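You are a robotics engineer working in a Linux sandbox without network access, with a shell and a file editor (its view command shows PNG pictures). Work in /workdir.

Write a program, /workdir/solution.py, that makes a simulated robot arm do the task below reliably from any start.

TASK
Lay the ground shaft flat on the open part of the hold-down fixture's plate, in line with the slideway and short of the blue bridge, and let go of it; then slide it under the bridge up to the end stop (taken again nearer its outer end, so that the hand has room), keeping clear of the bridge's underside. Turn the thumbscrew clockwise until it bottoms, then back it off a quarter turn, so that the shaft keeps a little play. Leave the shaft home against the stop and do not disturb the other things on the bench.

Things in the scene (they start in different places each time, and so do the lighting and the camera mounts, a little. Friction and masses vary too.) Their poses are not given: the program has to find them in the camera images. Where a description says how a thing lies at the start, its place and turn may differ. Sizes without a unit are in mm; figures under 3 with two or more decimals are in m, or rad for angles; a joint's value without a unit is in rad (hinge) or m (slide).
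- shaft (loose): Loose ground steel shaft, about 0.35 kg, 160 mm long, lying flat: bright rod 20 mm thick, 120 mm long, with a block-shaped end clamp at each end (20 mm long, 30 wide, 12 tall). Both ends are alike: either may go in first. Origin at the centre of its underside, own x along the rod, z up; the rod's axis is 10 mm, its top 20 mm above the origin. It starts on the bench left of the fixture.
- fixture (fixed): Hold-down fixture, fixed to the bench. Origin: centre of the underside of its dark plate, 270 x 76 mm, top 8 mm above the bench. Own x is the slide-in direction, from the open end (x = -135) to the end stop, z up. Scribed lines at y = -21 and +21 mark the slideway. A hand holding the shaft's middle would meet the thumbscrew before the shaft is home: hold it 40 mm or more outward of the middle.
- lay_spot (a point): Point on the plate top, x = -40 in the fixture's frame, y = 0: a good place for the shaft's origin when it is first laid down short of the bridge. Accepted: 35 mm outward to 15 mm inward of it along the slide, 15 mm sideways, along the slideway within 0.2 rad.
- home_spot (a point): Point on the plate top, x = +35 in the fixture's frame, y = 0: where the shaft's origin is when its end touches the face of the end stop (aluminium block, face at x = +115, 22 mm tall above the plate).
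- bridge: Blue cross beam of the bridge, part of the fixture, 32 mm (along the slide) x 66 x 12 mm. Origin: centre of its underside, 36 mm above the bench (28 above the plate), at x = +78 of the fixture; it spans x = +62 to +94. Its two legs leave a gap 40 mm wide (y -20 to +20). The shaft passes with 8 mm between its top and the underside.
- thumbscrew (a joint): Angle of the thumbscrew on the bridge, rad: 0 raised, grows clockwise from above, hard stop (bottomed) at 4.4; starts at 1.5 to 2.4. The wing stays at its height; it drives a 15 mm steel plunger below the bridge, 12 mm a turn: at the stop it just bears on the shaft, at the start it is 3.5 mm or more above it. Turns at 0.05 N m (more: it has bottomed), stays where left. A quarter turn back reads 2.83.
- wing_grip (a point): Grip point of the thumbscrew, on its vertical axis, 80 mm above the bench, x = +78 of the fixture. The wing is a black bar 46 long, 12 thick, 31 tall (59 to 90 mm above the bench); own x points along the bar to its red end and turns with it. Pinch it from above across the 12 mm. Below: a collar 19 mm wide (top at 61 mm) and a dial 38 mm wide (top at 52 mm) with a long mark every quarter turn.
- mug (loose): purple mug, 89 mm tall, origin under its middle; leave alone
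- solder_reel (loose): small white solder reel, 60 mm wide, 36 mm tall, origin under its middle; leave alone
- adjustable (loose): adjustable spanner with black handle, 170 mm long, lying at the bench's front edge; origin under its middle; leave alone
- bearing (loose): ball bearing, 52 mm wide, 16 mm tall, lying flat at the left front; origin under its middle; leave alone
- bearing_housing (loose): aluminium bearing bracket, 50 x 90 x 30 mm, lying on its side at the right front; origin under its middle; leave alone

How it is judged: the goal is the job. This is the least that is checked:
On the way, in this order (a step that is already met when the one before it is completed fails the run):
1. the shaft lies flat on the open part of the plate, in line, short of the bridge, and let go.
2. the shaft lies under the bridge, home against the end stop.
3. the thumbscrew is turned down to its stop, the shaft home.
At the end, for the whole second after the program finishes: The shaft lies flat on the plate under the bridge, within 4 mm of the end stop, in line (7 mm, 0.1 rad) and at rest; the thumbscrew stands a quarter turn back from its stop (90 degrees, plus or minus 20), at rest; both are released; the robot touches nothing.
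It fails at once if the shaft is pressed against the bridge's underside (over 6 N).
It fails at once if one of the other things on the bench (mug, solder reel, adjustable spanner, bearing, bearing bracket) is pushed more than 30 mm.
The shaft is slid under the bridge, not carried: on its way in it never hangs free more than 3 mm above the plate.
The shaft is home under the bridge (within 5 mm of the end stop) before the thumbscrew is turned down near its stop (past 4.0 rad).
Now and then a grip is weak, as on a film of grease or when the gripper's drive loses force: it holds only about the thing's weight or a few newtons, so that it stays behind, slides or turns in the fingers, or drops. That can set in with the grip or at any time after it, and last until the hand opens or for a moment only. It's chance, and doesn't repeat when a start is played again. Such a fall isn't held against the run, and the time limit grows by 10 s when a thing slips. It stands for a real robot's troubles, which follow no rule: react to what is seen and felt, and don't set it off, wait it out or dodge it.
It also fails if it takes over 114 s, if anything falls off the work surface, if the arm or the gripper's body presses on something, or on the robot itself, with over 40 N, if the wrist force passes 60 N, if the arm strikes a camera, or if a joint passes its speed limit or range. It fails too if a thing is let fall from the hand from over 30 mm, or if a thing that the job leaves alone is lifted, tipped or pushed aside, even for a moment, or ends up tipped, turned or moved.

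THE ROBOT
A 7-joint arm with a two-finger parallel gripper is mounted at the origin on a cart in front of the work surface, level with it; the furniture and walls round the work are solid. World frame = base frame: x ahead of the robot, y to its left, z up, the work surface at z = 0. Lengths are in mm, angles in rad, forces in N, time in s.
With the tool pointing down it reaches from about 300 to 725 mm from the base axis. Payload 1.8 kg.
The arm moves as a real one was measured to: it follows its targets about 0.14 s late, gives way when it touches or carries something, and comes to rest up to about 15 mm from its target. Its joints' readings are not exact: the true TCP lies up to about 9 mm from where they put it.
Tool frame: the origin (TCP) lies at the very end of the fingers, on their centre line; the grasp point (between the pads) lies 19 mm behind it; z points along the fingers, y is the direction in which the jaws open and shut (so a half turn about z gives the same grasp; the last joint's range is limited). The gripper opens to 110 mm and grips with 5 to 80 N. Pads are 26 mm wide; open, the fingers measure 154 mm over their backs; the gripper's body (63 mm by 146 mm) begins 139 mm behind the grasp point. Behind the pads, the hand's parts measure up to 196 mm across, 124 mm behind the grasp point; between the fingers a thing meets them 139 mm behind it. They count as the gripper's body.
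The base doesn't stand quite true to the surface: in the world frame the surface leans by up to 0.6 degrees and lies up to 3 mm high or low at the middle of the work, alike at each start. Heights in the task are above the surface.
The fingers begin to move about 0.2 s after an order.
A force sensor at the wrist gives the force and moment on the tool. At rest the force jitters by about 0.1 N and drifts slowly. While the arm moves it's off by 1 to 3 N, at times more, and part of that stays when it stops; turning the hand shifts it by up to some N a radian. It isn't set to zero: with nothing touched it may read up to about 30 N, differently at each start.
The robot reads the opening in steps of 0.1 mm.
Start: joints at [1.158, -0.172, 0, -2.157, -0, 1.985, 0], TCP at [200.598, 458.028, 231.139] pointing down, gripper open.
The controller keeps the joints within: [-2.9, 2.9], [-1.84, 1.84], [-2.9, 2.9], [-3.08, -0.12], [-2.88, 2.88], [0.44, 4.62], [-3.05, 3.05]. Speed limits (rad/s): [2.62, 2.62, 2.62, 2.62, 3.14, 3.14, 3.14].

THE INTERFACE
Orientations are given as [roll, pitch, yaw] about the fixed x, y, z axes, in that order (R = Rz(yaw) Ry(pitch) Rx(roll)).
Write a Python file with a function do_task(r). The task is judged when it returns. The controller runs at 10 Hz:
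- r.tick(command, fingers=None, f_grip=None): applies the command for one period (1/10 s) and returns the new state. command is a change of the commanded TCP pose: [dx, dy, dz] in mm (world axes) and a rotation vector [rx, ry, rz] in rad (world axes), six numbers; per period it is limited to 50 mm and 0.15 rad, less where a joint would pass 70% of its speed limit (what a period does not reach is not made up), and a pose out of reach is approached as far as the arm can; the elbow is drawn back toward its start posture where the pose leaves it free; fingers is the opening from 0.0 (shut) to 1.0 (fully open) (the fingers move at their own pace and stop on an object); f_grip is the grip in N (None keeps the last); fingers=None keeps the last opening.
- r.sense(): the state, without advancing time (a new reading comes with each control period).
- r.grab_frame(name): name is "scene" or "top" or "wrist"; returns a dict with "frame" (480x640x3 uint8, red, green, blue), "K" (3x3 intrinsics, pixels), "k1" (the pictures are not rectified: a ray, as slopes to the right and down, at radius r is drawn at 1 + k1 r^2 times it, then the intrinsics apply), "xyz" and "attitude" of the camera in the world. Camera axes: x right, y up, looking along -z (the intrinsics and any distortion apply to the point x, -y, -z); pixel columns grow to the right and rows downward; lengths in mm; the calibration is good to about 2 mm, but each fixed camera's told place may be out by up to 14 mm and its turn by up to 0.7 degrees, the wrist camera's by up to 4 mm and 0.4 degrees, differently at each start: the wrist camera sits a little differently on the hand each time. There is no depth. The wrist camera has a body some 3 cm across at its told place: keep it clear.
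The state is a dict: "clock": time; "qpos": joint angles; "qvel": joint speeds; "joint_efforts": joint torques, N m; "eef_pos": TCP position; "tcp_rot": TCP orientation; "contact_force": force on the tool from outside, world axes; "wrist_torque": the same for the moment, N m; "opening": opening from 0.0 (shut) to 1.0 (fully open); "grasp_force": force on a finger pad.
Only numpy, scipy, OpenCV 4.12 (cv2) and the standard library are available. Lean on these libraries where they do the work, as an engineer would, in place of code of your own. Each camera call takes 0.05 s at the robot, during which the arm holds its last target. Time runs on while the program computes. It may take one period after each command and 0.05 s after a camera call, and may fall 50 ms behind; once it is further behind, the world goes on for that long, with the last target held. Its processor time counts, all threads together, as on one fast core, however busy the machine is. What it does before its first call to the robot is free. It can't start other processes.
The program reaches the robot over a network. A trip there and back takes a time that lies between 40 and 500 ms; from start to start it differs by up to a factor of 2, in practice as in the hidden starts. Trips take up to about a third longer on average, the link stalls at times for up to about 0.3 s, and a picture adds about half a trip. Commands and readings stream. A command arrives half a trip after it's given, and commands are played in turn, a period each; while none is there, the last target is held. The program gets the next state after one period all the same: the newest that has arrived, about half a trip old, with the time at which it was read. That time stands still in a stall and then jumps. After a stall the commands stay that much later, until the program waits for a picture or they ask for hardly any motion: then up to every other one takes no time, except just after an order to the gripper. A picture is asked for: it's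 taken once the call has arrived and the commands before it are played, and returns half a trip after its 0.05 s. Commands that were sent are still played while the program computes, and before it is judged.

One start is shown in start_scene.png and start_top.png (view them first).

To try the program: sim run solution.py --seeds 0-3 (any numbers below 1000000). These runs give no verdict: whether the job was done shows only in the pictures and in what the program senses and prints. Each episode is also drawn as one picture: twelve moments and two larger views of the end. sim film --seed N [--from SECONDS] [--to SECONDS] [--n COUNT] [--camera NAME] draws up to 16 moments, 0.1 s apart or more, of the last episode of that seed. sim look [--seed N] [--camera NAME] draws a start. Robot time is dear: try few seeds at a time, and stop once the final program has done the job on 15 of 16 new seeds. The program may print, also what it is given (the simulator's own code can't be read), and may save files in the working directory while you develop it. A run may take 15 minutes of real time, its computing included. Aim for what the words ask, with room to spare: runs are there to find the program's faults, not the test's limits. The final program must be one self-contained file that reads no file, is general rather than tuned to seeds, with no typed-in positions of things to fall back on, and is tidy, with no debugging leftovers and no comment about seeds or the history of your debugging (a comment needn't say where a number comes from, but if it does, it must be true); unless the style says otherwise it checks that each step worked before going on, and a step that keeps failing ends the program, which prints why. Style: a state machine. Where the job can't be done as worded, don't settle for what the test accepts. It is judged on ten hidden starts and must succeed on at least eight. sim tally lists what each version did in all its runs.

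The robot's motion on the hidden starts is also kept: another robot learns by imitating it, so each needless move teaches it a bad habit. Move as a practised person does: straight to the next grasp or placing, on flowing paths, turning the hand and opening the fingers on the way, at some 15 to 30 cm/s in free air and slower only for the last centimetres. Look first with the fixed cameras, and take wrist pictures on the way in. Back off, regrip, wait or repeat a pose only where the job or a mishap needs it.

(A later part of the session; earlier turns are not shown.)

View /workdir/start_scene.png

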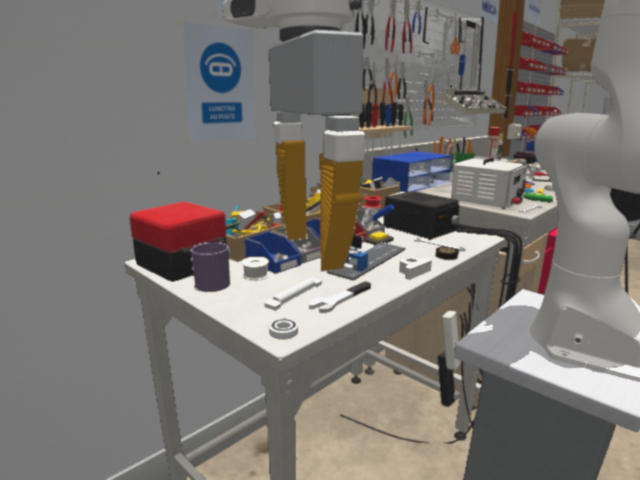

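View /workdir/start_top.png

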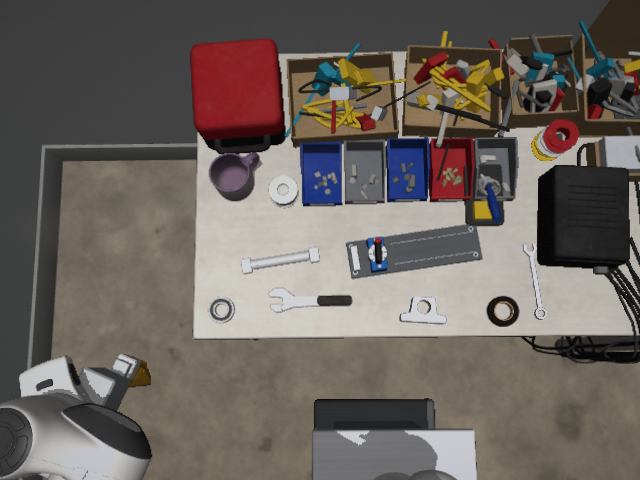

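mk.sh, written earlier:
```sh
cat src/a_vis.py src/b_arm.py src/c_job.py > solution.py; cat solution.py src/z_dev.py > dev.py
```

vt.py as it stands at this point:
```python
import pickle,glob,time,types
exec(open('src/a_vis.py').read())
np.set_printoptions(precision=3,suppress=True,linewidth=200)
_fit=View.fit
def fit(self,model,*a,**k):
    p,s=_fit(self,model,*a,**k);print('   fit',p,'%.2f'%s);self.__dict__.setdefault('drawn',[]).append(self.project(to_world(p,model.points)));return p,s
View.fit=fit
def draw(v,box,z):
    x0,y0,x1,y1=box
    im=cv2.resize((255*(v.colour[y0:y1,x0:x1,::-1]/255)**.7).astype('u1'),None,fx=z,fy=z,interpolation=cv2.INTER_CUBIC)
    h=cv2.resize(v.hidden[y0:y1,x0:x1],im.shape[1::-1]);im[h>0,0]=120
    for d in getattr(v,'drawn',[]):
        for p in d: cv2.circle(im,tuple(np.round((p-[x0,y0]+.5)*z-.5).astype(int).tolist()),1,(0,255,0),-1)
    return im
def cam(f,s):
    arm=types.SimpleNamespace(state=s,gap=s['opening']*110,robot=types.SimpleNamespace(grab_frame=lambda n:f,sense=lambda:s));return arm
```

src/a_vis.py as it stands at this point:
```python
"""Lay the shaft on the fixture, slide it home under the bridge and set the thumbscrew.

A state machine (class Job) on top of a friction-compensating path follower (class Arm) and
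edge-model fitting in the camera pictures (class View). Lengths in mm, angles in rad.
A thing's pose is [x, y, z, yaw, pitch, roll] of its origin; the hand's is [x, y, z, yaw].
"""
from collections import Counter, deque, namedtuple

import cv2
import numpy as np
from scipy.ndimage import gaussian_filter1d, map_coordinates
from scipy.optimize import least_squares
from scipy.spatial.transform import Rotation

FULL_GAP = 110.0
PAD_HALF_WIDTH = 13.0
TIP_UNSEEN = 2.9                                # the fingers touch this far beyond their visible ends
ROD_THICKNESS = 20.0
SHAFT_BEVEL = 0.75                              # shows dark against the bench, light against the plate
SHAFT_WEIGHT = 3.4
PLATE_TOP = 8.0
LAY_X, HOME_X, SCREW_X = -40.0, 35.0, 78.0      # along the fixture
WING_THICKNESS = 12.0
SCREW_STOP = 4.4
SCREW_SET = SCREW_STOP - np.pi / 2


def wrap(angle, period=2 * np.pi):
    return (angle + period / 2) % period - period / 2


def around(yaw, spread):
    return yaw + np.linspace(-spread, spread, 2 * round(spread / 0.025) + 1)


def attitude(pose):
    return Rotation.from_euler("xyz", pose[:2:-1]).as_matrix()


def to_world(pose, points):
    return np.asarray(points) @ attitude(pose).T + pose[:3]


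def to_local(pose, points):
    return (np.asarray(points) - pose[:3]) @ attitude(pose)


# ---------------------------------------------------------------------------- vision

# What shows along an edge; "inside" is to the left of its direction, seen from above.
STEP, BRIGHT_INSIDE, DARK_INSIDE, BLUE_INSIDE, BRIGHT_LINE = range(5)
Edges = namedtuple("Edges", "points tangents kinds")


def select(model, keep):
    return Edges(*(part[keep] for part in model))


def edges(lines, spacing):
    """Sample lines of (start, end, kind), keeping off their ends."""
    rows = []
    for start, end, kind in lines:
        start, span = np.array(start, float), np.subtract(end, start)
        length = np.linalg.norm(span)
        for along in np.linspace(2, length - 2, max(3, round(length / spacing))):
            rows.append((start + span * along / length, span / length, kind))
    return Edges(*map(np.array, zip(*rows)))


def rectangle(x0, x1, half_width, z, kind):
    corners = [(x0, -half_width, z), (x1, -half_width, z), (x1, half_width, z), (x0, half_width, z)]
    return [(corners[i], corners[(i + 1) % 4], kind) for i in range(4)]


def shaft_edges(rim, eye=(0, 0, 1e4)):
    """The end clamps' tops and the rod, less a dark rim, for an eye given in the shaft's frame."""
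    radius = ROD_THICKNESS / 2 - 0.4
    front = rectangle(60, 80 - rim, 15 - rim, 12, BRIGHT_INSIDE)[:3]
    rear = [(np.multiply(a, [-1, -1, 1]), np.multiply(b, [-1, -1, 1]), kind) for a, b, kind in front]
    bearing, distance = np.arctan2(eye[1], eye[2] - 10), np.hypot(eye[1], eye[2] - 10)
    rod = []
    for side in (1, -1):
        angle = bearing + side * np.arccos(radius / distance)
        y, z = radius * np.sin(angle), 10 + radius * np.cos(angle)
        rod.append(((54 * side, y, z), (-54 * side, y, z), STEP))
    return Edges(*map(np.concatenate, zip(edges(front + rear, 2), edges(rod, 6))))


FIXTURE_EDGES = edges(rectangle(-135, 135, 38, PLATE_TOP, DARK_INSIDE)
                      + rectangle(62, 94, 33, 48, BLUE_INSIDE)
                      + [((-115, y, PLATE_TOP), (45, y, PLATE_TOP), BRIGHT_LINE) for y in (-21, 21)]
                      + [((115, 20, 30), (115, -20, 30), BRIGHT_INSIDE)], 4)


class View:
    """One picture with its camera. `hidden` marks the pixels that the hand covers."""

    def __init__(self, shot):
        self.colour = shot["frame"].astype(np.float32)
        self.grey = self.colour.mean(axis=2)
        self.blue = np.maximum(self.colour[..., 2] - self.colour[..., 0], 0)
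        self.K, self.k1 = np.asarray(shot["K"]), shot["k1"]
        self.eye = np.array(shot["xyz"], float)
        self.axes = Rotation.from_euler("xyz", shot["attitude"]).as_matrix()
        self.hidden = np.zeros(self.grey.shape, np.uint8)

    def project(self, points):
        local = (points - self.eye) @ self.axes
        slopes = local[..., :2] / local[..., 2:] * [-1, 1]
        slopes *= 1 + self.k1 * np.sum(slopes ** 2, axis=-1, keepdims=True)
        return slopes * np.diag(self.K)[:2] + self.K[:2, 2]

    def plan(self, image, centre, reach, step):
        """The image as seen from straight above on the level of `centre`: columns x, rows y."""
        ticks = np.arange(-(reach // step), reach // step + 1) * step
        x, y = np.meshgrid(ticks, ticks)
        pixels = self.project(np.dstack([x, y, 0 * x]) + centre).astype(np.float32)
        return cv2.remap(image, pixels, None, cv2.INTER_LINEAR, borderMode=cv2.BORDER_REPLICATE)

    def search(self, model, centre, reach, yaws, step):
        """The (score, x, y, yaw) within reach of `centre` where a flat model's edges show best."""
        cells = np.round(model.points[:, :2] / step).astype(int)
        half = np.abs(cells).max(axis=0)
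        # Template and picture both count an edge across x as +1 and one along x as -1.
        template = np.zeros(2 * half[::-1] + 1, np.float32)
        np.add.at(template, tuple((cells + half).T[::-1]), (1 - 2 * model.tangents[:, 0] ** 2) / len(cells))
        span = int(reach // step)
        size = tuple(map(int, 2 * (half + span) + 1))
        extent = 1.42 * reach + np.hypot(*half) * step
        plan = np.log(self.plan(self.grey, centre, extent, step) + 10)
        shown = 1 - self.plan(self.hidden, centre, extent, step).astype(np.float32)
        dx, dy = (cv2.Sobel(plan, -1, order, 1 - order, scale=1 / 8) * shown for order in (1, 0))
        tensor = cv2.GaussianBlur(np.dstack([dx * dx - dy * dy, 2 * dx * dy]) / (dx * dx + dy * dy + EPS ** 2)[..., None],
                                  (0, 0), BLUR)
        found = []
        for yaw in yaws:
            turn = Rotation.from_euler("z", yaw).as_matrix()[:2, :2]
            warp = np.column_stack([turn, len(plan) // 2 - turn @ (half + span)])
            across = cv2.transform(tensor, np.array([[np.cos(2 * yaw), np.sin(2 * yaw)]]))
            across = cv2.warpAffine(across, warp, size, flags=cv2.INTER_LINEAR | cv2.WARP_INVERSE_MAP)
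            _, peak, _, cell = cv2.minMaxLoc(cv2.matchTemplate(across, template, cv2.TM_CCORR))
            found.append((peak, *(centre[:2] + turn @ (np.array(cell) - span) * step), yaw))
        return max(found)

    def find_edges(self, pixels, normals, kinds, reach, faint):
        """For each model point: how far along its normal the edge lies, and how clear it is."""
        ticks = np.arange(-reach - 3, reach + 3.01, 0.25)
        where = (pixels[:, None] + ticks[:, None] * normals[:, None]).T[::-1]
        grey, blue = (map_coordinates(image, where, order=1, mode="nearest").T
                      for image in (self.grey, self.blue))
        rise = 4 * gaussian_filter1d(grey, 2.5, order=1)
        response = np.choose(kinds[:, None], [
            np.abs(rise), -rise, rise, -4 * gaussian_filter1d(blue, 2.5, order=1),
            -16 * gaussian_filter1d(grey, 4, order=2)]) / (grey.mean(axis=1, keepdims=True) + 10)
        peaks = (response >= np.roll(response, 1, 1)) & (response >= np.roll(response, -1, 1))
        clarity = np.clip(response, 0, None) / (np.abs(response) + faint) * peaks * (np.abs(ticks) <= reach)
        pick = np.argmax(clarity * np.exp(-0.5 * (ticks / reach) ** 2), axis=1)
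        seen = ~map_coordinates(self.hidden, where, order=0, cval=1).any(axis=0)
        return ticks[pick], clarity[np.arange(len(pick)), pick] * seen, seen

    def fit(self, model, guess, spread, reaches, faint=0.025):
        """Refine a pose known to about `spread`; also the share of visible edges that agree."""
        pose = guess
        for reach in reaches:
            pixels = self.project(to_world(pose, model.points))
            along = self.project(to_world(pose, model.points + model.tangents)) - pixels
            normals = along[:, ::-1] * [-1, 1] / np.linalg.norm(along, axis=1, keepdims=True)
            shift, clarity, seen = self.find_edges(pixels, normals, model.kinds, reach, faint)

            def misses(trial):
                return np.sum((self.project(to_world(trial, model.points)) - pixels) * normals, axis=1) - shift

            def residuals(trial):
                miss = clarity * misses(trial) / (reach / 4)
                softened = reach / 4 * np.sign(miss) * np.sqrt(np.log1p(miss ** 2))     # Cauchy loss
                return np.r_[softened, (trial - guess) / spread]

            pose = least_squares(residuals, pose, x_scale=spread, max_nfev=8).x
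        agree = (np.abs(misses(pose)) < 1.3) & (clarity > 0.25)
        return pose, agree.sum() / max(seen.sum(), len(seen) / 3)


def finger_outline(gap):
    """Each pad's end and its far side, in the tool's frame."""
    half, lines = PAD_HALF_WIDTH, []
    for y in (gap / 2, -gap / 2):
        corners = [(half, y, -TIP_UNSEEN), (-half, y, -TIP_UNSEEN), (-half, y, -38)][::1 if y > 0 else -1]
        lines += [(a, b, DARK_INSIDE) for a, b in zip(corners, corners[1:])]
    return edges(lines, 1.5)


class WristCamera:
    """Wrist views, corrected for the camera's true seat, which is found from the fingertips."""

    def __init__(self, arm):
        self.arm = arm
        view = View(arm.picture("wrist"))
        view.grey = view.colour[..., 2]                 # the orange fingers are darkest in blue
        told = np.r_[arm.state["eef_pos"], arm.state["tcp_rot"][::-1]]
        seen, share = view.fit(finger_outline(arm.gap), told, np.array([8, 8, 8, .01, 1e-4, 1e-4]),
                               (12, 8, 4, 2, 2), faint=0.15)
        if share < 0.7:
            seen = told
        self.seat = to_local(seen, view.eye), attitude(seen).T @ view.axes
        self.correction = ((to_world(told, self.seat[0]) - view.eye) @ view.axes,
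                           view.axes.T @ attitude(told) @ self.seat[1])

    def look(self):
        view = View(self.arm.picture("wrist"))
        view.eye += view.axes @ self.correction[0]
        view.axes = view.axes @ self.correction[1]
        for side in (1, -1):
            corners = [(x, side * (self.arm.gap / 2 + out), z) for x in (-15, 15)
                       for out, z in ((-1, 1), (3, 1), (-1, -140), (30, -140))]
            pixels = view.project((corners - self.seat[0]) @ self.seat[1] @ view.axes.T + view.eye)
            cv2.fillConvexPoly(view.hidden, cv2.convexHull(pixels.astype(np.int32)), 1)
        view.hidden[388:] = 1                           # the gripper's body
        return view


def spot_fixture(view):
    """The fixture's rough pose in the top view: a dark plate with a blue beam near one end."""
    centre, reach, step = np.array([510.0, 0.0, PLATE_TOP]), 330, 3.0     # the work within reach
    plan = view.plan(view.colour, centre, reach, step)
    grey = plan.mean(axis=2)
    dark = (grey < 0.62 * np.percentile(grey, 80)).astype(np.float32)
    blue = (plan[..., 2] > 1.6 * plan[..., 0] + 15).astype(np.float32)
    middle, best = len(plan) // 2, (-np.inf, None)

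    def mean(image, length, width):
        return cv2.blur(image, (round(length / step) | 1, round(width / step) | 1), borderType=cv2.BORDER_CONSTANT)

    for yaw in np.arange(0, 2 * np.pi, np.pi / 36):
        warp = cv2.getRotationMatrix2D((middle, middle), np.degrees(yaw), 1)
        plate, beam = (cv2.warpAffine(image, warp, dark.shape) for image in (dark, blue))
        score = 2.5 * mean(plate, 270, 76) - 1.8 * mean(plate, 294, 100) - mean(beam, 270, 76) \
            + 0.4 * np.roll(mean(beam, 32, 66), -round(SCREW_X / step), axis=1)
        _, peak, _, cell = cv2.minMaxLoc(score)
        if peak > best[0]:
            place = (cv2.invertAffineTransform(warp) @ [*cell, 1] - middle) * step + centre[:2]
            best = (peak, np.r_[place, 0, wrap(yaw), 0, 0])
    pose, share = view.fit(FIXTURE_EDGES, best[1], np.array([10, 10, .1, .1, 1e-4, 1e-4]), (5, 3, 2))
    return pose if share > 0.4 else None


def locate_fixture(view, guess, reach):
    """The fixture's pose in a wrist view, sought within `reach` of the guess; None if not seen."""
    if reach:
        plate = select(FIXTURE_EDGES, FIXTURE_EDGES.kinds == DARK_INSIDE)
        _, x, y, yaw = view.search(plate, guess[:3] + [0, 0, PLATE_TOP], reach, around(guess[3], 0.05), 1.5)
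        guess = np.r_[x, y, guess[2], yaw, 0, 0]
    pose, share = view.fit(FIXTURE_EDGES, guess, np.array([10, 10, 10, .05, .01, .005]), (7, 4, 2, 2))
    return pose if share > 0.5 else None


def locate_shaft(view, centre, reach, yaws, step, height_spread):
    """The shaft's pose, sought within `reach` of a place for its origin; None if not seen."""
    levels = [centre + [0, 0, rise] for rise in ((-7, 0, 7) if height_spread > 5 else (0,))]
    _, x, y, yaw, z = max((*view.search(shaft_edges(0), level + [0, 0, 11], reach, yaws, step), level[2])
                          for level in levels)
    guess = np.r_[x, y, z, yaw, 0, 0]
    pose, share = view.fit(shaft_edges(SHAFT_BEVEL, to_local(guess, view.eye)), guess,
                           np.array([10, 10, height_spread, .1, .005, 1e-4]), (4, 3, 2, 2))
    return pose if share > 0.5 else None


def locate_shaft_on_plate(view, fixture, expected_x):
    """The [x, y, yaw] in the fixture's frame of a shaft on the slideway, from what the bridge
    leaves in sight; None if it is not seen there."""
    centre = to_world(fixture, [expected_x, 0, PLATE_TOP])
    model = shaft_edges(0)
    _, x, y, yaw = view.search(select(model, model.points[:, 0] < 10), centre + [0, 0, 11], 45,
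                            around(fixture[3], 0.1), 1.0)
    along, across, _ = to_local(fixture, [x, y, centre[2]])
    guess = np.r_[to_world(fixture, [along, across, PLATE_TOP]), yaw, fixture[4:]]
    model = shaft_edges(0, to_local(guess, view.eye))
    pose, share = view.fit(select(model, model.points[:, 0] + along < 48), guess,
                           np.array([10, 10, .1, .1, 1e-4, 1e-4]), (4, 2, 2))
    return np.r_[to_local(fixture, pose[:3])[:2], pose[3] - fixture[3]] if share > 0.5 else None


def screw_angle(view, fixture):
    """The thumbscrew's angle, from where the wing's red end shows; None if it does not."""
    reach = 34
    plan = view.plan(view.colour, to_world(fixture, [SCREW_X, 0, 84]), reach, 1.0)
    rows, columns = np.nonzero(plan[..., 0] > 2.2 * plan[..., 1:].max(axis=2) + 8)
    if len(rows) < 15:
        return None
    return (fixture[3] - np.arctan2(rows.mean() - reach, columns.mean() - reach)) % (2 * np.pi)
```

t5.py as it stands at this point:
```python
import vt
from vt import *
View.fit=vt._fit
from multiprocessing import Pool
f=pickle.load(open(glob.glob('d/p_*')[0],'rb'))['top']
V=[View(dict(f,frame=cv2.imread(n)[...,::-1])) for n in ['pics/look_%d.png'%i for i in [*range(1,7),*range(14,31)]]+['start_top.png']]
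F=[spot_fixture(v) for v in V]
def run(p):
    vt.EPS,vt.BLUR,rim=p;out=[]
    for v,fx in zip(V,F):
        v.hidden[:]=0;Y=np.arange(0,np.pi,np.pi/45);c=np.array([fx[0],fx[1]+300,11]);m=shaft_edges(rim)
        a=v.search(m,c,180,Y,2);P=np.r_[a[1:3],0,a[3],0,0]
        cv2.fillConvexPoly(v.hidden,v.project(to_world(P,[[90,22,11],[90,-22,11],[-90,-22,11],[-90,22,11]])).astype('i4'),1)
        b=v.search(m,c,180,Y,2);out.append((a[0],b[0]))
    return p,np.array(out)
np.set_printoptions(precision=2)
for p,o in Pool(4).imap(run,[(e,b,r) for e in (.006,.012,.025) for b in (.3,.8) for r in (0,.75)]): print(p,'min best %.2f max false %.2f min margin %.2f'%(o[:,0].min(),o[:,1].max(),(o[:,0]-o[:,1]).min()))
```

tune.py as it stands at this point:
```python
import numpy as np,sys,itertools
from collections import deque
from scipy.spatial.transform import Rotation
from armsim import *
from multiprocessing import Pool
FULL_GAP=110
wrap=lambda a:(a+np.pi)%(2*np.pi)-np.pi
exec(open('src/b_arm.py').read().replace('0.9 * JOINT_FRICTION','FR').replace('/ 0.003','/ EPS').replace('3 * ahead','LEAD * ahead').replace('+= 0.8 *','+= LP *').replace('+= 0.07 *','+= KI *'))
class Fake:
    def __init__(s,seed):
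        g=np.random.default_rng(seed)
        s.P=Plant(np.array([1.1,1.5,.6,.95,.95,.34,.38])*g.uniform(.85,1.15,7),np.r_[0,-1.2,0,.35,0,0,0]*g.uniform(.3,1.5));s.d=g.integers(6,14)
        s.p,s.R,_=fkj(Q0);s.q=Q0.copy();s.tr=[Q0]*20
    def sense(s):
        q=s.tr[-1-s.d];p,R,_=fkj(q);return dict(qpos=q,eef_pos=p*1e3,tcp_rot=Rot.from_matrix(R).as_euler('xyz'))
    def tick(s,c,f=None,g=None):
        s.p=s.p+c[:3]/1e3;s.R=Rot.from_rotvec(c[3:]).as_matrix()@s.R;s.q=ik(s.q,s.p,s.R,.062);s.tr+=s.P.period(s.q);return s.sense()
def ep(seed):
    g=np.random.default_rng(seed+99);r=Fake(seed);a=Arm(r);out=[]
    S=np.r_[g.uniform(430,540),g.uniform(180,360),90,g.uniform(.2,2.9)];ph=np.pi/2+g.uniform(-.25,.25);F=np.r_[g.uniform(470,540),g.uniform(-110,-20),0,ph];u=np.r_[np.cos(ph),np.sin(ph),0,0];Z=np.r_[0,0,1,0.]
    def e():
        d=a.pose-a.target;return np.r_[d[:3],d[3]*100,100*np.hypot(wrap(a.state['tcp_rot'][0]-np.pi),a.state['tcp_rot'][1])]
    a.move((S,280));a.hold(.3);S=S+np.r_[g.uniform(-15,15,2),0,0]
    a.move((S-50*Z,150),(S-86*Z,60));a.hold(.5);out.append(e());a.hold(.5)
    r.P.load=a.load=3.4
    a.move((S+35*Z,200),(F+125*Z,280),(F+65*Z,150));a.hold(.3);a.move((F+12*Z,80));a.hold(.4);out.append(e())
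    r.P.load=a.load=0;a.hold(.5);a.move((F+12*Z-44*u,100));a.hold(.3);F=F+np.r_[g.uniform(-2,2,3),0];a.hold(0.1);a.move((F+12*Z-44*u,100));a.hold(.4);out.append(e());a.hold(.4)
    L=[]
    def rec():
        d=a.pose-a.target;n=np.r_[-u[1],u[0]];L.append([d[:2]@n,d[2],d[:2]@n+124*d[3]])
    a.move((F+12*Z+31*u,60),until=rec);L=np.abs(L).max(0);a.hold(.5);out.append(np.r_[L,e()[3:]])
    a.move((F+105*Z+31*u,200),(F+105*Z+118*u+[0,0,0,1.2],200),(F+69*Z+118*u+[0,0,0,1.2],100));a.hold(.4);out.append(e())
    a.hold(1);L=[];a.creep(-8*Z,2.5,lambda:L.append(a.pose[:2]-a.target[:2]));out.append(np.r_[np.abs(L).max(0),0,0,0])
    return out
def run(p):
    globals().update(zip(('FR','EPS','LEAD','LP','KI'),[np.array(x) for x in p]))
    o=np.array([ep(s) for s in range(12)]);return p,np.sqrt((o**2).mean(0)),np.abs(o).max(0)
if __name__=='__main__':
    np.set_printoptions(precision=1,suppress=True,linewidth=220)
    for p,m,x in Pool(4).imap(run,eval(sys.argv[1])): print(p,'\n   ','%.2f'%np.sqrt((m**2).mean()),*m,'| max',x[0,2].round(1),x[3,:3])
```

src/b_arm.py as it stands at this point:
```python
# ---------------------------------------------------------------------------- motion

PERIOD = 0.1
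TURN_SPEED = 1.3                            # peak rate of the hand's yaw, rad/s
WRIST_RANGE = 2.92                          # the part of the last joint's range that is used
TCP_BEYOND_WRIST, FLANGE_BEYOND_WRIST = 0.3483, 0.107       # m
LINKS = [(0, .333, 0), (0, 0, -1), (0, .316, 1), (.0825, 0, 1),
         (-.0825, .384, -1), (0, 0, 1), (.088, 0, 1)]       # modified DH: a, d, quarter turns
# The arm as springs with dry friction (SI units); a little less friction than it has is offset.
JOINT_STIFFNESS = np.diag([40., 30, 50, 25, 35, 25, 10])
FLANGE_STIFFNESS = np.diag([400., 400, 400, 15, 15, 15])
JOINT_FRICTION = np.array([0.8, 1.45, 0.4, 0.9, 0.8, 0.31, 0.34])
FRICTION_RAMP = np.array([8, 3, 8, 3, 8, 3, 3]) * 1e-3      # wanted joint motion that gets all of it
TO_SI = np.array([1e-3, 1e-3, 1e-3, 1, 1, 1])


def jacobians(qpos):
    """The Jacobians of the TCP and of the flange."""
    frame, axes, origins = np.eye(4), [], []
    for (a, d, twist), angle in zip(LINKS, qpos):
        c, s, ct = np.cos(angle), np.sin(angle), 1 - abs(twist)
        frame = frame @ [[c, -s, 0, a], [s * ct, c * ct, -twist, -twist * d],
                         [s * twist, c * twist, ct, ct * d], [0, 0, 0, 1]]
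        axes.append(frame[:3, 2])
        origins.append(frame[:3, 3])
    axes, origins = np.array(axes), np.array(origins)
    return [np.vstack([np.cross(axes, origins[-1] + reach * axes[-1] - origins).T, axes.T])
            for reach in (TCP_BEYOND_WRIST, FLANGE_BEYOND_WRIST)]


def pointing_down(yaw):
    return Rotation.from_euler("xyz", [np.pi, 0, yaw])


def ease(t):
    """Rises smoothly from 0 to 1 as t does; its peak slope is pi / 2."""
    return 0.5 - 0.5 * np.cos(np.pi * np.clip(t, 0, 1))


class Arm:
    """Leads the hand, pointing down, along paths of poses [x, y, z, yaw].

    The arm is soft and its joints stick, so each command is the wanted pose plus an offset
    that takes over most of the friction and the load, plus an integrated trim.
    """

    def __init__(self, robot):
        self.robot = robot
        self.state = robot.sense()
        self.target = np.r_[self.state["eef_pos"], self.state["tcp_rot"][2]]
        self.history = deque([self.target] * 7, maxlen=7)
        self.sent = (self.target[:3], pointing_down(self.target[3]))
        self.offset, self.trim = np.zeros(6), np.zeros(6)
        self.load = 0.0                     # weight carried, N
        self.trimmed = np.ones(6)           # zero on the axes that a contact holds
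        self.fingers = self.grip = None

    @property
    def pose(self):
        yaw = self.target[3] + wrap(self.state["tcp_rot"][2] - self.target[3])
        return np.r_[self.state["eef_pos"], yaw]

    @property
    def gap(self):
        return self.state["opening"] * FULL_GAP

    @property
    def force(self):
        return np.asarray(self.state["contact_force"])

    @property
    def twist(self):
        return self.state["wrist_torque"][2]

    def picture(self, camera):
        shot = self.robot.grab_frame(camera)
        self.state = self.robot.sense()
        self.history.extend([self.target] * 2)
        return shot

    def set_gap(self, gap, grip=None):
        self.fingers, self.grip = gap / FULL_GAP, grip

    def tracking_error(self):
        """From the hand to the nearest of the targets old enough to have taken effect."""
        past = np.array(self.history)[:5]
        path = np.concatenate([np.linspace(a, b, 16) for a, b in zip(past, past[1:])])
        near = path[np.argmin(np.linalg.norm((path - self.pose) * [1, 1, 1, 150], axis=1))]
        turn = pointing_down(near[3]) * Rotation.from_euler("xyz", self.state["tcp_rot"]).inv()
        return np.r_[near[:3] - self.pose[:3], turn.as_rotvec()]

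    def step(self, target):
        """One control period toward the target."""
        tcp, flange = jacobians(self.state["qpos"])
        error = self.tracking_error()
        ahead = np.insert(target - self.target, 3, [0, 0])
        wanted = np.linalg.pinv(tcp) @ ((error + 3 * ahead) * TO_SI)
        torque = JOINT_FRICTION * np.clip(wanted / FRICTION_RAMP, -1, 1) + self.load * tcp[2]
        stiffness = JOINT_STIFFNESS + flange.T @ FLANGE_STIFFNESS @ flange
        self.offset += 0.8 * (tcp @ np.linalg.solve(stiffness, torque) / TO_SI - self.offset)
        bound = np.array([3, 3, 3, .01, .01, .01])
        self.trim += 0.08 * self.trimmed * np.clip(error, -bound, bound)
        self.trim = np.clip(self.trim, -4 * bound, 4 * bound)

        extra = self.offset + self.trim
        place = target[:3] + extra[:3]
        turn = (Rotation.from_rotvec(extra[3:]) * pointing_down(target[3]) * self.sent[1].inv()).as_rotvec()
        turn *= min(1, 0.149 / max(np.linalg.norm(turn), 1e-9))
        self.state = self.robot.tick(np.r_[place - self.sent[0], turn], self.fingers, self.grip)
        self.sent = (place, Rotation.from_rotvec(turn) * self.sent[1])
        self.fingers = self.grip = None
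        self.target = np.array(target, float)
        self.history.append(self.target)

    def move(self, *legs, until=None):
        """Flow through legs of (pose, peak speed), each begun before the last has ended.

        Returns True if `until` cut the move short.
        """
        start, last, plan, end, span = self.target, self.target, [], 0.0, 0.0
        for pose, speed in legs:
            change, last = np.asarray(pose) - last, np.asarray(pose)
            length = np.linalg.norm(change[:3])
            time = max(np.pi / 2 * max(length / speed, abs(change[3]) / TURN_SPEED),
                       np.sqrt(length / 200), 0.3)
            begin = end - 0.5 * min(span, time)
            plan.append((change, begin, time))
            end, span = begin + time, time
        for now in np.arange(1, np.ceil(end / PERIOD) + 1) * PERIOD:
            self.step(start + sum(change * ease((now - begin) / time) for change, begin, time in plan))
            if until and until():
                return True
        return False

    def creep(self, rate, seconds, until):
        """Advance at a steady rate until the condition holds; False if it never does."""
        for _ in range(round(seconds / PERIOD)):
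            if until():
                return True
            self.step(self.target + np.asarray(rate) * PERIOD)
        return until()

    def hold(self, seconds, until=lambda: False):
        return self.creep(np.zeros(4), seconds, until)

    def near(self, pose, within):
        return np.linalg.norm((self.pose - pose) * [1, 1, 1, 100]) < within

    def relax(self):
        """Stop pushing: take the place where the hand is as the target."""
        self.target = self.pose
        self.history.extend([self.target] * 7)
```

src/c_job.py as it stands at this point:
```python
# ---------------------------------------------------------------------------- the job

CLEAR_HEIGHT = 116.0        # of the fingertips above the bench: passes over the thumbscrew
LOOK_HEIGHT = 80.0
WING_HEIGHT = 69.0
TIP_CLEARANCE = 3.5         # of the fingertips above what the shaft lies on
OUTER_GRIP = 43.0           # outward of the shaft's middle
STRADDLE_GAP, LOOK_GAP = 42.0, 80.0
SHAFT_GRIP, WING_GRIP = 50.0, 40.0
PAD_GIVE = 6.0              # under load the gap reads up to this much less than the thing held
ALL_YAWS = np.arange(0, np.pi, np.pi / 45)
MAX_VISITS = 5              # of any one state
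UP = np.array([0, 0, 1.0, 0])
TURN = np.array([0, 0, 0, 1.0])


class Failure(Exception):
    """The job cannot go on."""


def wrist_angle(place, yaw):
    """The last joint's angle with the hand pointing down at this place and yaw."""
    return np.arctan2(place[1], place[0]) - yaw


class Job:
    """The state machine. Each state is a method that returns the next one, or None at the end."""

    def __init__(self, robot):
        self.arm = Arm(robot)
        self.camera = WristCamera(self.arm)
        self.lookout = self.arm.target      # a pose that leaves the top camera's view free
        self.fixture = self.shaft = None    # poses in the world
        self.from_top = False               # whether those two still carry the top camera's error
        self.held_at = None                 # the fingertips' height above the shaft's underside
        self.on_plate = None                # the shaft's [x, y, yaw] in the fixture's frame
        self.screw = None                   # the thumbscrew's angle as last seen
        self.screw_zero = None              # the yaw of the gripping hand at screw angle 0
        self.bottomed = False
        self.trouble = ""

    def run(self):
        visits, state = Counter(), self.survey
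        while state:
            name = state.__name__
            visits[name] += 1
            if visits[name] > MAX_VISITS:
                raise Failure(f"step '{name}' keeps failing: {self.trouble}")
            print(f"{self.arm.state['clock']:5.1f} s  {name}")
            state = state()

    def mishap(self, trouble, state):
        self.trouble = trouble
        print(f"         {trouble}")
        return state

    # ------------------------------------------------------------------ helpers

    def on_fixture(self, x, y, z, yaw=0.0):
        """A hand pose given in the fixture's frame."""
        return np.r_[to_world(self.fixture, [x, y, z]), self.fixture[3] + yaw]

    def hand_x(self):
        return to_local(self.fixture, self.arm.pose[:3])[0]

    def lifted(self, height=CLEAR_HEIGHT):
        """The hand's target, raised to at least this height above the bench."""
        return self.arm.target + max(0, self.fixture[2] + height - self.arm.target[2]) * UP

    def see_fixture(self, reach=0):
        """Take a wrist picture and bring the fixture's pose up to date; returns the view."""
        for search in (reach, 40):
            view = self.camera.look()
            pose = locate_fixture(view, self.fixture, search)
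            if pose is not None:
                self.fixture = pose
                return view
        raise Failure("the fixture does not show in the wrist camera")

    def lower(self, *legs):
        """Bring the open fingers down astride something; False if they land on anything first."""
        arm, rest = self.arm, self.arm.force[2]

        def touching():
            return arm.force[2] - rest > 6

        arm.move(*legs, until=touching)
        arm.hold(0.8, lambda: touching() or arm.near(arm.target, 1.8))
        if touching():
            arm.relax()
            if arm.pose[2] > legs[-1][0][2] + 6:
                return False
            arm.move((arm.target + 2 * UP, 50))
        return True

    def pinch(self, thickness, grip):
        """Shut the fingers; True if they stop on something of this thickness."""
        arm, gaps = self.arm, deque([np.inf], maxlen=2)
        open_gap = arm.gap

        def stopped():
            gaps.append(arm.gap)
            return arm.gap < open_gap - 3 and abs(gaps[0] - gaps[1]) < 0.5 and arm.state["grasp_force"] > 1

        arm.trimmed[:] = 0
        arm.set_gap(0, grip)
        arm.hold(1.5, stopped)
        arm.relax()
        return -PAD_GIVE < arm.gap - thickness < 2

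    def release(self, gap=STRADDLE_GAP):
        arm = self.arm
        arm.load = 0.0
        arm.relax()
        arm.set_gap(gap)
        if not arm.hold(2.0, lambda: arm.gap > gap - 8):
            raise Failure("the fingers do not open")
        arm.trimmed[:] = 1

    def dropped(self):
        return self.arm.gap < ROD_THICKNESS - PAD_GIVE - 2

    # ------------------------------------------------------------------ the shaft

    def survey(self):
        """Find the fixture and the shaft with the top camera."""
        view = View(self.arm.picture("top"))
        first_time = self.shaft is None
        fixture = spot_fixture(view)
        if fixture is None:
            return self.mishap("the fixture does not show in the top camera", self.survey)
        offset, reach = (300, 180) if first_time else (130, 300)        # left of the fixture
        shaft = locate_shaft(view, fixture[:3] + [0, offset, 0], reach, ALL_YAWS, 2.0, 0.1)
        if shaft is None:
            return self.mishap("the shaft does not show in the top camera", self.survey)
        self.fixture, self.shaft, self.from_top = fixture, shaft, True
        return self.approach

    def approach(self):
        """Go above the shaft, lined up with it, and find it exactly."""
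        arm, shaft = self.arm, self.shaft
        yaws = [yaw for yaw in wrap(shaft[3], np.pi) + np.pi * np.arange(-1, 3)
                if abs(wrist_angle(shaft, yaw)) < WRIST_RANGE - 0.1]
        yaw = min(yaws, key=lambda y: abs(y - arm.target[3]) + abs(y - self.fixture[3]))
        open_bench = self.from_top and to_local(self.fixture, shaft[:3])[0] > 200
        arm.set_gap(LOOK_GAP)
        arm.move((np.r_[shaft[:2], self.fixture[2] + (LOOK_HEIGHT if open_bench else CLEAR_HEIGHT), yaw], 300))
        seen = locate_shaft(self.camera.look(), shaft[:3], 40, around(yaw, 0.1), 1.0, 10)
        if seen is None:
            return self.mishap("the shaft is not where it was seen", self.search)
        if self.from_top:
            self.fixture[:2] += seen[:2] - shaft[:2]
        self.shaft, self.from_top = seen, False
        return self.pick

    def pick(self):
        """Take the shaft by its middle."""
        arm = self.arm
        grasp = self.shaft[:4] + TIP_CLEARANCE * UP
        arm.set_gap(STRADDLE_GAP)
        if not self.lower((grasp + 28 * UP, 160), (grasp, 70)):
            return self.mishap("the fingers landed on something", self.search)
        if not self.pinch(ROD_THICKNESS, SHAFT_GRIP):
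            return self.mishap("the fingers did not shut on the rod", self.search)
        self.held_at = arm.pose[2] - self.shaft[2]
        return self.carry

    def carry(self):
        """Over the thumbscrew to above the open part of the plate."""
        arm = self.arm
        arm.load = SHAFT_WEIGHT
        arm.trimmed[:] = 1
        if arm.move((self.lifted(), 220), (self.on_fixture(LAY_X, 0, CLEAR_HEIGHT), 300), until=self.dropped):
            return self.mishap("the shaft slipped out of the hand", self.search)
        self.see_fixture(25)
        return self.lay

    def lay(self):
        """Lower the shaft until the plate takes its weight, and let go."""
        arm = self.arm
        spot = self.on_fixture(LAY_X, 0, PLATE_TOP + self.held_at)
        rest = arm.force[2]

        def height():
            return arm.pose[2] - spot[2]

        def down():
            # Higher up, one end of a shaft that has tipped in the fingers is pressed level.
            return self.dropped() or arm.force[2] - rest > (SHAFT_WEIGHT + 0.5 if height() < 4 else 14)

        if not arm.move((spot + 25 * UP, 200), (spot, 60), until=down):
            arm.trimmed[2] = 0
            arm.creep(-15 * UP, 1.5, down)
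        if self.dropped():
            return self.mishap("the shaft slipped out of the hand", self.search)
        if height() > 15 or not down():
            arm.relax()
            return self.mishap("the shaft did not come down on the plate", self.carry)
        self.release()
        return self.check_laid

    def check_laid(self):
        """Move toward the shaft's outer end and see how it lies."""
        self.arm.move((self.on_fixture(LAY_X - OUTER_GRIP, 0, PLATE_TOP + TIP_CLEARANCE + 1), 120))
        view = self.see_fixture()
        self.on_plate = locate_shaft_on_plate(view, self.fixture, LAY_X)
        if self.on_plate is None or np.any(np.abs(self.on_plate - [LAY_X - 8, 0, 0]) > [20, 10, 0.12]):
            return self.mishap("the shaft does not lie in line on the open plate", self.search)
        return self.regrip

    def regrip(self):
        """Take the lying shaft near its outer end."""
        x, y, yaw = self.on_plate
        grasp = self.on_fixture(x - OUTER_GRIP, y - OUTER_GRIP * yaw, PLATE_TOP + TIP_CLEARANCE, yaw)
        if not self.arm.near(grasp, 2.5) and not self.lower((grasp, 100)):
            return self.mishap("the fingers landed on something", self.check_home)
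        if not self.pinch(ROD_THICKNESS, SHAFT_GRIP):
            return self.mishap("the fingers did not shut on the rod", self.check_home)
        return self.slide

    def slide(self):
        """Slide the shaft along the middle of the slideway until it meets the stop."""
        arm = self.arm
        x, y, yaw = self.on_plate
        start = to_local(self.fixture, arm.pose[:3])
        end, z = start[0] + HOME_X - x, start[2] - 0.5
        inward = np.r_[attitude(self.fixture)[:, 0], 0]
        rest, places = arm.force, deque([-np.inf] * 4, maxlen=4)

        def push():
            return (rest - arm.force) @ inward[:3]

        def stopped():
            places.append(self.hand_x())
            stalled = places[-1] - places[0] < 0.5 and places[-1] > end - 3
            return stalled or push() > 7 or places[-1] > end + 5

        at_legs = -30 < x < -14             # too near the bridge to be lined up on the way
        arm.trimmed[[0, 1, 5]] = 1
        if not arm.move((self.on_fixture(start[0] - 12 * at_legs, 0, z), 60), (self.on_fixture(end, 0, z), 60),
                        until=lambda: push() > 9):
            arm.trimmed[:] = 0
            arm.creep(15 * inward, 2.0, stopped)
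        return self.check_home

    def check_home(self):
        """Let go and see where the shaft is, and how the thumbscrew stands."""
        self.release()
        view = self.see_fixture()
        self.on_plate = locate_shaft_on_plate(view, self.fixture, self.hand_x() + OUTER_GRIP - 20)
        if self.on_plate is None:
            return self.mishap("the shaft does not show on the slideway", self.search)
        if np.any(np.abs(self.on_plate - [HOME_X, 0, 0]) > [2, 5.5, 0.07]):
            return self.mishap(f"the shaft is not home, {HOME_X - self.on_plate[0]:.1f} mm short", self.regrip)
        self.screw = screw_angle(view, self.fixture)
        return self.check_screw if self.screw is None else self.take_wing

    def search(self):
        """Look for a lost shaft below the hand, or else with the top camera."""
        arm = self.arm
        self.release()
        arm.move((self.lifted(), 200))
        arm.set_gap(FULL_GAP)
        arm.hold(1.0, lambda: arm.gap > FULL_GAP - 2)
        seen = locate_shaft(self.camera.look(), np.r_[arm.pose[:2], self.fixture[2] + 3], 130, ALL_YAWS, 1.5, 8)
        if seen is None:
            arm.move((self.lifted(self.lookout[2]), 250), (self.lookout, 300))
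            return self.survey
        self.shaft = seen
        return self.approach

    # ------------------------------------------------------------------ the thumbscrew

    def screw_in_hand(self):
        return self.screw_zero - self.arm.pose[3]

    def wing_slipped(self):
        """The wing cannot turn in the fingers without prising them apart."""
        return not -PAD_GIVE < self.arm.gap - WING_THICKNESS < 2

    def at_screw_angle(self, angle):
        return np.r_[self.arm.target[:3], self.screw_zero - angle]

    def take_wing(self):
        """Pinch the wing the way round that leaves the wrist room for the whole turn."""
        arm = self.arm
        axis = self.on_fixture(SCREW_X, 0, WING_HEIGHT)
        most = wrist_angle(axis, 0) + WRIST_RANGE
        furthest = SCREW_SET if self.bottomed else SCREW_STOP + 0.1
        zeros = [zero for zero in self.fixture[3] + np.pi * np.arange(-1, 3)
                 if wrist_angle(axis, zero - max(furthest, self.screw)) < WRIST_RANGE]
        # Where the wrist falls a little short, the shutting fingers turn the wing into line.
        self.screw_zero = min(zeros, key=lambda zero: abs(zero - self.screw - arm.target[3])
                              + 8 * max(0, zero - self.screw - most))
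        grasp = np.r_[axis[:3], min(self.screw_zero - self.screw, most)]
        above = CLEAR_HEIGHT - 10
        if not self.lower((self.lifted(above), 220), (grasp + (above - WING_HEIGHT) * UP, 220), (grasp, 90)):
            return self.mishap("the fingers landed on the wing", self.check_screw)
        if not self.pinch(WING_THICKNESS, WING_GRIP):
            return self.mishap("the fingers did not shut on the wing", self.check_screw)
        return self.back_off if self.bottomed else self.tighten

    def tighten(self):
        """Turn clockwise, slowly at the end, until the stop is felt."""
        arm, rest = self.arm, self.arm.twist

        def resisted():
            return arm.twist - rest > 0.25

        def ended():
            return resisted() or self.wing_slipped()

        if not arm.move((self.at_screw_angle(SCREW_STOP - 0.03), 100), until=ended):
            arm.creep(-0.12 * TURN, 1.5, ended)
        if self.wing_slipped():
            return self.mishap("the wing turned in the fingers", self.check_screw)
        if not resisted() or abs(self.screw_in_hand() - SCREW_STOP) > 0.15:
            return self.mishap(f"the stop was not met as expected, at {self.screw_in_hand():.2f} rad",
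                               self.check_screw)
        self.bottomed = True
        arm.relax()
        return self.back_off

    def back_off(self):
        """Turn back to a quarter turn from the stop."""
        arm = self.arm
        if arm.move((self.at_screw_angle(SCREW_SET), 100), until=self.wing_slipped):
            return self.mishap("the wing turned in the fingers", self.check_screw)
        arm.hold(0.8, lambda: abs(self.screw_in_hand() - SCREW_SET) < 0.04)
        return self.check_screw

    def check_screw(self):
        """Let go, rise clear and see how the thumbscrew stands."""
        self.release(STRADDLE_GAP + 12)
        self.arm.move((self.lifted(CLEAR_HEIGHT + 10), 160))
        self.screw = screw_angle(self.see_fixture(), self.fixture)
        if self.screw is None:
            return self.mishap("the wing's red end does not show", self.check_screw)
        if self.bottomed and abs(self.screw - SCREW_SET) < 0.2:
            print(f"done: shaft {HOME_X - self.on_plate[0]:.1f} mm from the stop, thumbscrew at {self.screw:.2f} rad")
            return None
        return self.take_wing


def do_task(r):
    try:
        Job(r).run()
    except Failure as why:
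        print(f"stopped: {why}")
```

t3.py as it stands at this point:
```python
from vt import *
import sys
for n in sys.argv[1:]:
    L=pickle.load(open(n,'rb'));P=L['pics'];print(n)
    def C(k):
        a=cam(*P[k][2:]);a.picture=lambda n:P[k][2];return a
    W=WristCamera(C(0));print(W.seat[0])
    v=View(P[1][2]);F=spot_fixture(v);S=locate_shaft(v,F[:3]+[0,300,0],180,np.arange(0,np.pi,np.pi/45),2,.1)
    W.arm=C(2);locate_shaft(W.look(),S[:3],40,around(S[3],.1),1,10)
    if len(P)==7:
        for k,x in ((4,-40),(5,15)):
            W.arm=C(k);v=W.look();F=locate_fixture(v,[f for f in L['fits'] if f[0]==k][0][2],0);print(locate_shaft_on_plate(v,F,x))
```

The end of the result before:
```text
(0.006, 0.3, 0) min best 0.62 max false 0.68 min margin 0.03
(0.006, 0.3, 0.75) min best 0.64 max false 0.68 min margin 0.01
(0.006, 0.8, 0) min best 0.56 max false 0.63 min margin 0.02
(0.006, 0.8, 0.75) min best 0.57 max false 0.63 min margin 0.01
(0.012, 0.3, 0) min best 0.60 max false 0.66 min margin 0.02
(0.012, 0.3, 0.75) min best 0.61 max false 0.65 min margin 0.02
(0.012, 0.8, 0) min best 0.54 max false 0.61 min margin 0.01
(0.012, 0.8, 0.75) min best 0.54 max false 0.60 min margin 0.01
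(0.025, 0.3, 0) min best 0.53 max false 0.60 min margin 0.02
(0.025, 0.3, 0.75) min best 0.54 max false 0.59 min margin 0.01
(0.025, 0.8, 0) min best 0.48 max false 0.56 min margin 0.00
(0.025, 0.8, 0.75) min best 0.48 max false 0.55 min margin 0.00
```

```bash
cd /workdir; python3 - <<'E'
s=open('src/a_vis.py').read()
s=s.replace('''def locate_fixture(''','''def spot_shaft(view, fixture, centre, reach):
    """The shaft's rough pose in the top view, sought on the bare, light bench only."""
    light = view.colour.min(axis=2)
    bench = np.percentile(view.plan(light, fixture[:3], 200, 4.0), 70)
    clutter = cv2.morphologyEx((light < 0.7 * bench).astype(np.uint8), cv2.MORPH_OPEN, np.ones((5, 5)))
    view.hidden = cv2.dilate(clutter, np.ones((5, 5)))
    score, x, y, yaw = view.search(shaft_edges(0), centre + [0, 0, 11], reach, ALL_YAWS, 2.0)
    return np.r_[x, y, centre[2], yaw, 0, 0] if score > 0.4 else None


def locate_fixture(''')
s=s.replace("SCREW_SET = SCREW_STOP - np.pi / 2\n","SCREW_SET = SCREW_STOP - np.pi / 2\nALL_YAWS = np.arange(0, np.pi, np.pi / 60)\n")
open('src/a_vis.py','w').write(s)
s=open('t5.py').read()
s=s.replace("v.hidden[:]=0;","spot_shaft(v,fx,fx[:3],4);").replace("np.pi/45","np.pi/60")
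open('t5.py','w').write(s)
E
export OMP_NUM_THREADS=1; python3 t5.py
```

```text
(0.006, 0.3, 0) min best 0.58 max false 0.37 min margin 0.25
(0.006, 0.3, 0.75) min best 0.55 max false 0.38 min margin 0.19
(0.006, 0.8, 0) min best 0.51 max false 0.31 min margin 0.22
(0.006, 0.8, 0.75) min best 0.49 max false 0.32 min margin 0.18
(0.012, 0.3, 0) min best 0.56 max false 0.34 min margin 0.24
(0.012, 0.3, 0.75) min best 0.53 max false 0.36 min margin 0.19
(0.012, 0.8, 0) min best 0.49 max false 0.31 min margin 0.21
(0.012, 0.8, 0.75) min best 0.47 max false 0.31 min margin 0.18
(0.025, 0.3, 0) min best 0.51 max false 0.33 min margin 0.19
(0.025, 0.3, 0.75) min best 0.49 max false 0.34 min margin 0.16
(0.025, 0.8, 0) min best 0.44 max false 0.28 min margin 0.16
(0.025, 0.8, 0.75) min best 0.42 max false 0.28 min margin 0.15
```

```bash
cd /workdir; python3 - <<'E'
def rep(s,a,b):
    assert a in s,a
    return s.replace(a,b)
s=open('src/a_vis.py').read()
s=rep(s,'''        tensor = cv2.GaussianBlur(np.dstack([dx * dx - dy * dy, 2 * dx * dy]) / (dx * dx + dy * dy + EPS ** 2)[..., None],
                                  (0, 0), BLUR)
''','''        tensor = np.dstack([dx * dx - dy * dy, 2 * dx * dy]) / (dx * dx + dy * dy + 0.012 ** 2)[..., None]
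''')
s=rep(s,"span = int(reach // step)","span = (np.broadcast_to(reach, 2) // step).astype(int)")
s=rep(s,"extent = 1.42 * reach + np.hypot(*half) * step","extent = np.hypot(*(half + span + 2)) * step")
s=rep(s,'''        """The (score, x, y, yaw) within reach of `centre` where a flat model's edges show best."""''','''        """The (score, x, y, yaw) at which a flat model's edges show best.

        It is sought within `reach` of `centre`: one distance, or two, along and across the model.
        """''')
s=rep(s,'''    def plan(self''','''    def hide(self, corners):
        """Leave out of account what lies behind the convex body with these corners."""
        cv2.fillConvexPoly(self.hidden, cv2.convexHull(self.project(corners).astype(np.int32)), 1)

    def plan(self''')
s=rep(s,'''            pixels = view.project((corners - self.seat[0]) @ self.seat[1] @ view.axes.T + view.eye)
            cv2.fillConvexPoly(view.hidden, cv2.convexHull(pixels.astype(np.int32)), 1)
''','''            view.hide((corners - self.seat[0]) @ self.seat[1] @ view.axes.T + view.eye)
''')
s=rep(s,"`hidden` marks the pixels that the hand covers","`hidden` marks the pixels to leave out of account")
s=rep(s,"((-1, 1), (3, 1), (-1, -140)","((-1, -2), (3, -2), (-1, -140)")
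s=rep(s,'''def select(model, keep):
    return Edges(*(part[keep] for part in model))


''','')
s=rep(s,'''FIXTURE_EDGES = edges(rectangle(-135, 135, 38, PLATE_TOP, DARK_INSIDE)
''','''PLATE_OUTLINE = rectangle(-135, 135, 38, PLATE_TOP, DARK_INSIDE)
FIXTURE_EDGES = edges(PLATE_OUTLINE
''')
s=rep(s,'''        plate = select(FIXTURE_EDGES, FIXTURE_EDGES.kinds == DARK_INSIDE)
        _, x, y, yaw = view.search(plate, guess[:3] + [0, 0, PLATE_TOP], reach, around(guess[3], 0.05), 1.5)''','''        _, x, y, yaw = view.search(edges(PLATE_OUTLINE, 3), guess[:3] + [0, 0, PLATE_TOP], reach,
                                   around(guess[3], 0.05), 1.5)''')
a=s.index("def locate_shaft(");b=s.index("def screw_angle")
s=s[:a]+'''def locate_shaft(view, centre, reach, yaws, step, rises):
    """The shaft's pose in a wrist view, sought on levels this far above `centre`; None if not seen."""
    _, x, y, yaw, z = max((*view.search(shaft_edges(0), centre + [0, 0, rise + 11], reach, yaws, step),
                           centre[2] + rise) for rise in rises)
    guess = np.r_[x, y, z, yaw, 0, 0]
    pose, share = view.fit(shaft_edges(SHAFT_BEVEL, to_local(guess, view.eye)), guess,
                           np.array([10, 10, 10, .1, .005, 1e-4]), (4, 3, 2, 2))
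    return pose if share > 0.5 else None


def locate_shaft_on_plate(view, fixture):
    """The [x, y, yaw] in the fixture's frame of a shaft on the slideway; None if not seen there."""
    view.hide(to_world(fixture, list(product((62, 94), (-33, 33), (PLATE_TOP, 48)))))        # bridge
    view.hide(to_world(fixture, list(product((56, 100), (-22, 22), (52, 90)))))              # thumbscrew
    view.hide(to_world(fixture, list(product((114, 130), (-26, 26), (PLATE_TOP, 30)))))      # end stop
    _, x, y, yaw = view.search(shaft_edges(0), to_world(fixture, [-12, 0, PLATE_TOP + 11]), (56, 15),
                               around(fixture[3], 0.1), 1.0)
    place = to_local(fixture, [x, y, fixture[2] + PLATE_TOP])
    guess = np.r_[to_world(fixture, [*place[:2], PLATE_TOP]), yaw, fixture[4:]]
    pose, share = view.fit(shaft_edges(0, to_local(guess, view.eye)), guess,
                           np.array([10, 10, .1, .1, 1e-4, 1e-4]), (4, 2, 2))
    return np.r_[to_local(fixture, pose[:3])[:2], pose[3] - fixture[3]] if share > 0.45 else None


'''+s[b:]
s=rep(s,"namedtuple\n\nimport cv2","namedtuple\nfrom itertools import product\n\nimport cv2")
open('src/a_vis.py','w').write(s)

s=open('src/b_arm.py').read()
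s=rep(s,"def move(self, *legs, until=None):","def move(self, *legs, overlap=0.5, until=None):")
s=rep(s,"end - 0.5 * min","end - overlap * min")
open('src/b_arm.py','w').write(s)

s=open('src/c_job.py').read()
s=rep(s,"passes over the thumbscrew\nLOOK_HEIGHT = 80.0","passes over thumbscrew and mug")
s=rep(s,"ALL_YAWS = np.arange(0, np.pi, np.pi / 45)\n","")
s=rep(s,"locate_shaft(view, fixture[:3] + [0, offset, 0], reach, ALL_YAWS, 2.0, 0.1)","spot_shaft(view, fixture, fixture[:3] + [0, offset, 0], reach)")
s=rep(s,'''        open_bench = self.from_top and to_local(self.fixture, shaft[:3])[0] > 200
''','')
s=rep(s,"(LOOK_HEIGHT if open_bench else CLEAR_HEIGHT)","CLEAR_HEIGHT")
s=rep(s,"around(yaw, 0.1), 1.0, 10)","around(yaw, 0.075), 1.0, (-6, 0, 6, 12))")
s=rep(s,"self.fixture[:2] += seen[:2] - shaft[:2]","self.fixture[:3] += seen[:3] - shaft[:3]")
s=rep(s,"self.lower((grasp + 28 * UP, 160), (grasp, 70))","self.lower((grasp + 85 * UP, 160), (grasp + 20 * UP, 220), (grasp, 70))")
s=rep(s,'''        if arm.move((self.lifted(), 220), (self.on_fixture(LAY_X, 0, CLEAR_HEIGHT), 300), until=self.dropped):''','''        if arm.move((self.lifted(), 220), (self.on_fixture(LAY_X, 0, CLEAR_HEIGHT), 300),
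                    overlap=0.35, until=self.dropped):''')
s=rep(s,"rest > 6","rest > 7")
s=rep(s,'''        view = self.see_fixture()
        self.on_plate = locate_shaft_on_plate(view, self.fixture, LAY_X)''','''        view = self.see_fixture()
        self.on_plate = locate_shaft_on_plate(view, self.fixture)''')
s=rep(s,", self.hand_x() + OUTER_GRIP - 20)",")")
s=rep(s,'slideway", self.search)','slideway", self.check_home)')
s=rep(s,"places[-1] > end - 3\n            return stalled or push() > 7 or","push() > 3\n            return stalled or push() > 6 or")
s=rep(s,'''        if not arm.move((self.on_fixture(start[0] - 12 * at_legs, 0, z), 60), (self.on_fixture(end, 0, z), 60),
                        until=lambda: push() > 9):''','''        if not arm.move((self.on_fixture(start[0] - 12 * at_legs, 0, z), 60),
                        (self.on_fixture(end + 3, 0, z), 70), until=lambda: push() > 9):''')
s=rep(s,"np.r_[arm.pose[:2], self.fixture[2] + 3], 130, ALL_YAWS, 1.5, 8)","np.r_[arm.pose[:2], self.fixture[2]], 140,\n                            ALL_YAWS, 1.5, (0, PLATE_TOP))")
s=rep(s,"SCREW_STOP - 0.03","SCREW_STOP")
s=rep(s,'''        self.screw = screw_angle(self.see_fixture(), self.fixture)
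''','''        view = self.see_fixture()
        self.screw = screw_angle(view, self.fixture)
''')
s=rep(s,'''        if self.bottomed and abs(self.screw - SCREW_SET) < 0.2:
            print(f"done: shaft {HOME_X - self.on_plate[0]:.1f} mm from the stop, thumbscrew at {self.screw:.2f} rad")
            return None
        return self.take_wing
''','''        if not self.bottomed or abs(self.screw - SCREW_SET) > 0.2:
            return self.take_wing
        shaft = locate_shaft_on_plate(view, self.fixture)
        short = HOME_X - (self.on_plate if shaft is None else shaft)[0]
        if short > 4:
            raise Failure(f"the shaft has moved {short:.1f} mm off the stop")
        print(f"done: shaft {short:.1f} mm from the stop, thumbscrew at {self.screw:.2f} rad")
        return None
''')
open('src/c_job.py','w').write(s)
s=open('t3.py').read()
s=s.replace("S=locate_shaft(v,F[:3]+[0,300,0],180,np.arange(0,np.pi,np.pi/45),2,.1)","S=spot_shaft(v,F,F[:3]+[0,300,0],180)").replace("around(S[3],.1),1,10)","around(S[3],.075),1,(-6,0,6,12))").replace("(v,F,x)","(v,F)").replace("(5,15))","(5,15),(6,0))")
open('t3.py','w').write(s)
E
python3 t3.py d/r_2170294.pkl d/r_2171399.pkl d/r_2171395.pkl; sh mk.sh
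```

```text
d/r_2170294.pkl
   fit [201.629 454.988 231.564   1.161   0.     -3.141] 1.00
[  69.123   -2.156 -221.343]
   fit [488.76  -63.758   0.006   1.574   0.     -0.   ] 0.96
   fit [497.258 207.579   5.377   2.788   0.001   0.   ] 0.94
d/r_2171399.pkl
   fit [198.585 456.964 231.08    1.159   0.     -3.141] 1.00
[  68.525    1.286 -221.824]
   fit [480.558  43.252  -0.002   1.768  -0.     -0.   ] 0.97
   fit [455.405 280.327   6.293   2.767   0.      0.   ] 0.80
   fit [497.539  26.629   4.817   1.769   0.011  -0.012] 0.92
   fit [506.75  -12.01   13.242   1.768   0.011  -0.012] 1.00
[-39.785  -1.52   -0.001]
   fit [497.461  26.722   5.118   1.769   0.007  -0.011] 0.72
   fit [490.777  61.071  12.886   1.767   0.007  -0.011] 1.00
[34.936 -0.288 -0.001]
   fit [497.874  28.023   3.452   1.772  -0.009  -0.014] 0.87
   fit [491.406  60.618  11.741   1.768  -0.009  -0.014] 1.00
[33.301 -0.276 -0.004]
d/r_2171395.pkl
   fit [201.439 454.519 230.014   1.152   0.     -3.141] 1.00
[  69.611   -2.766 -222.887]
   fit [534.878  55.487   0.005   1.391  -0.     -0.   ] 0.88
   fit [482.878 321.207   3.534   0.216   0.     -0.   ] 0.87
   fit [528.715  53.732   5.847   1.393   0.007  -0.009] 0.91
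   fit [524.177  14.651  14.094   1.394   0.007  -0.009] 0.83
[-39.324  -2.501   0.001]
   fit [528.502  53.626   5.504   1.394   0.003  -0.009] 0.71
   fit [535.133  88.055  13.391   1.387   0.003  -0.009] 0.97
[35.033 -0.531 -0.007]
   fit [529.376  54.956   4.848   1.395  -0.005  -0.021] 0.91
   fit [535.663  88.48   13.008   1.388  -0.005  -0.021] 0.95
[34.146 -0.477 -0.007]
```

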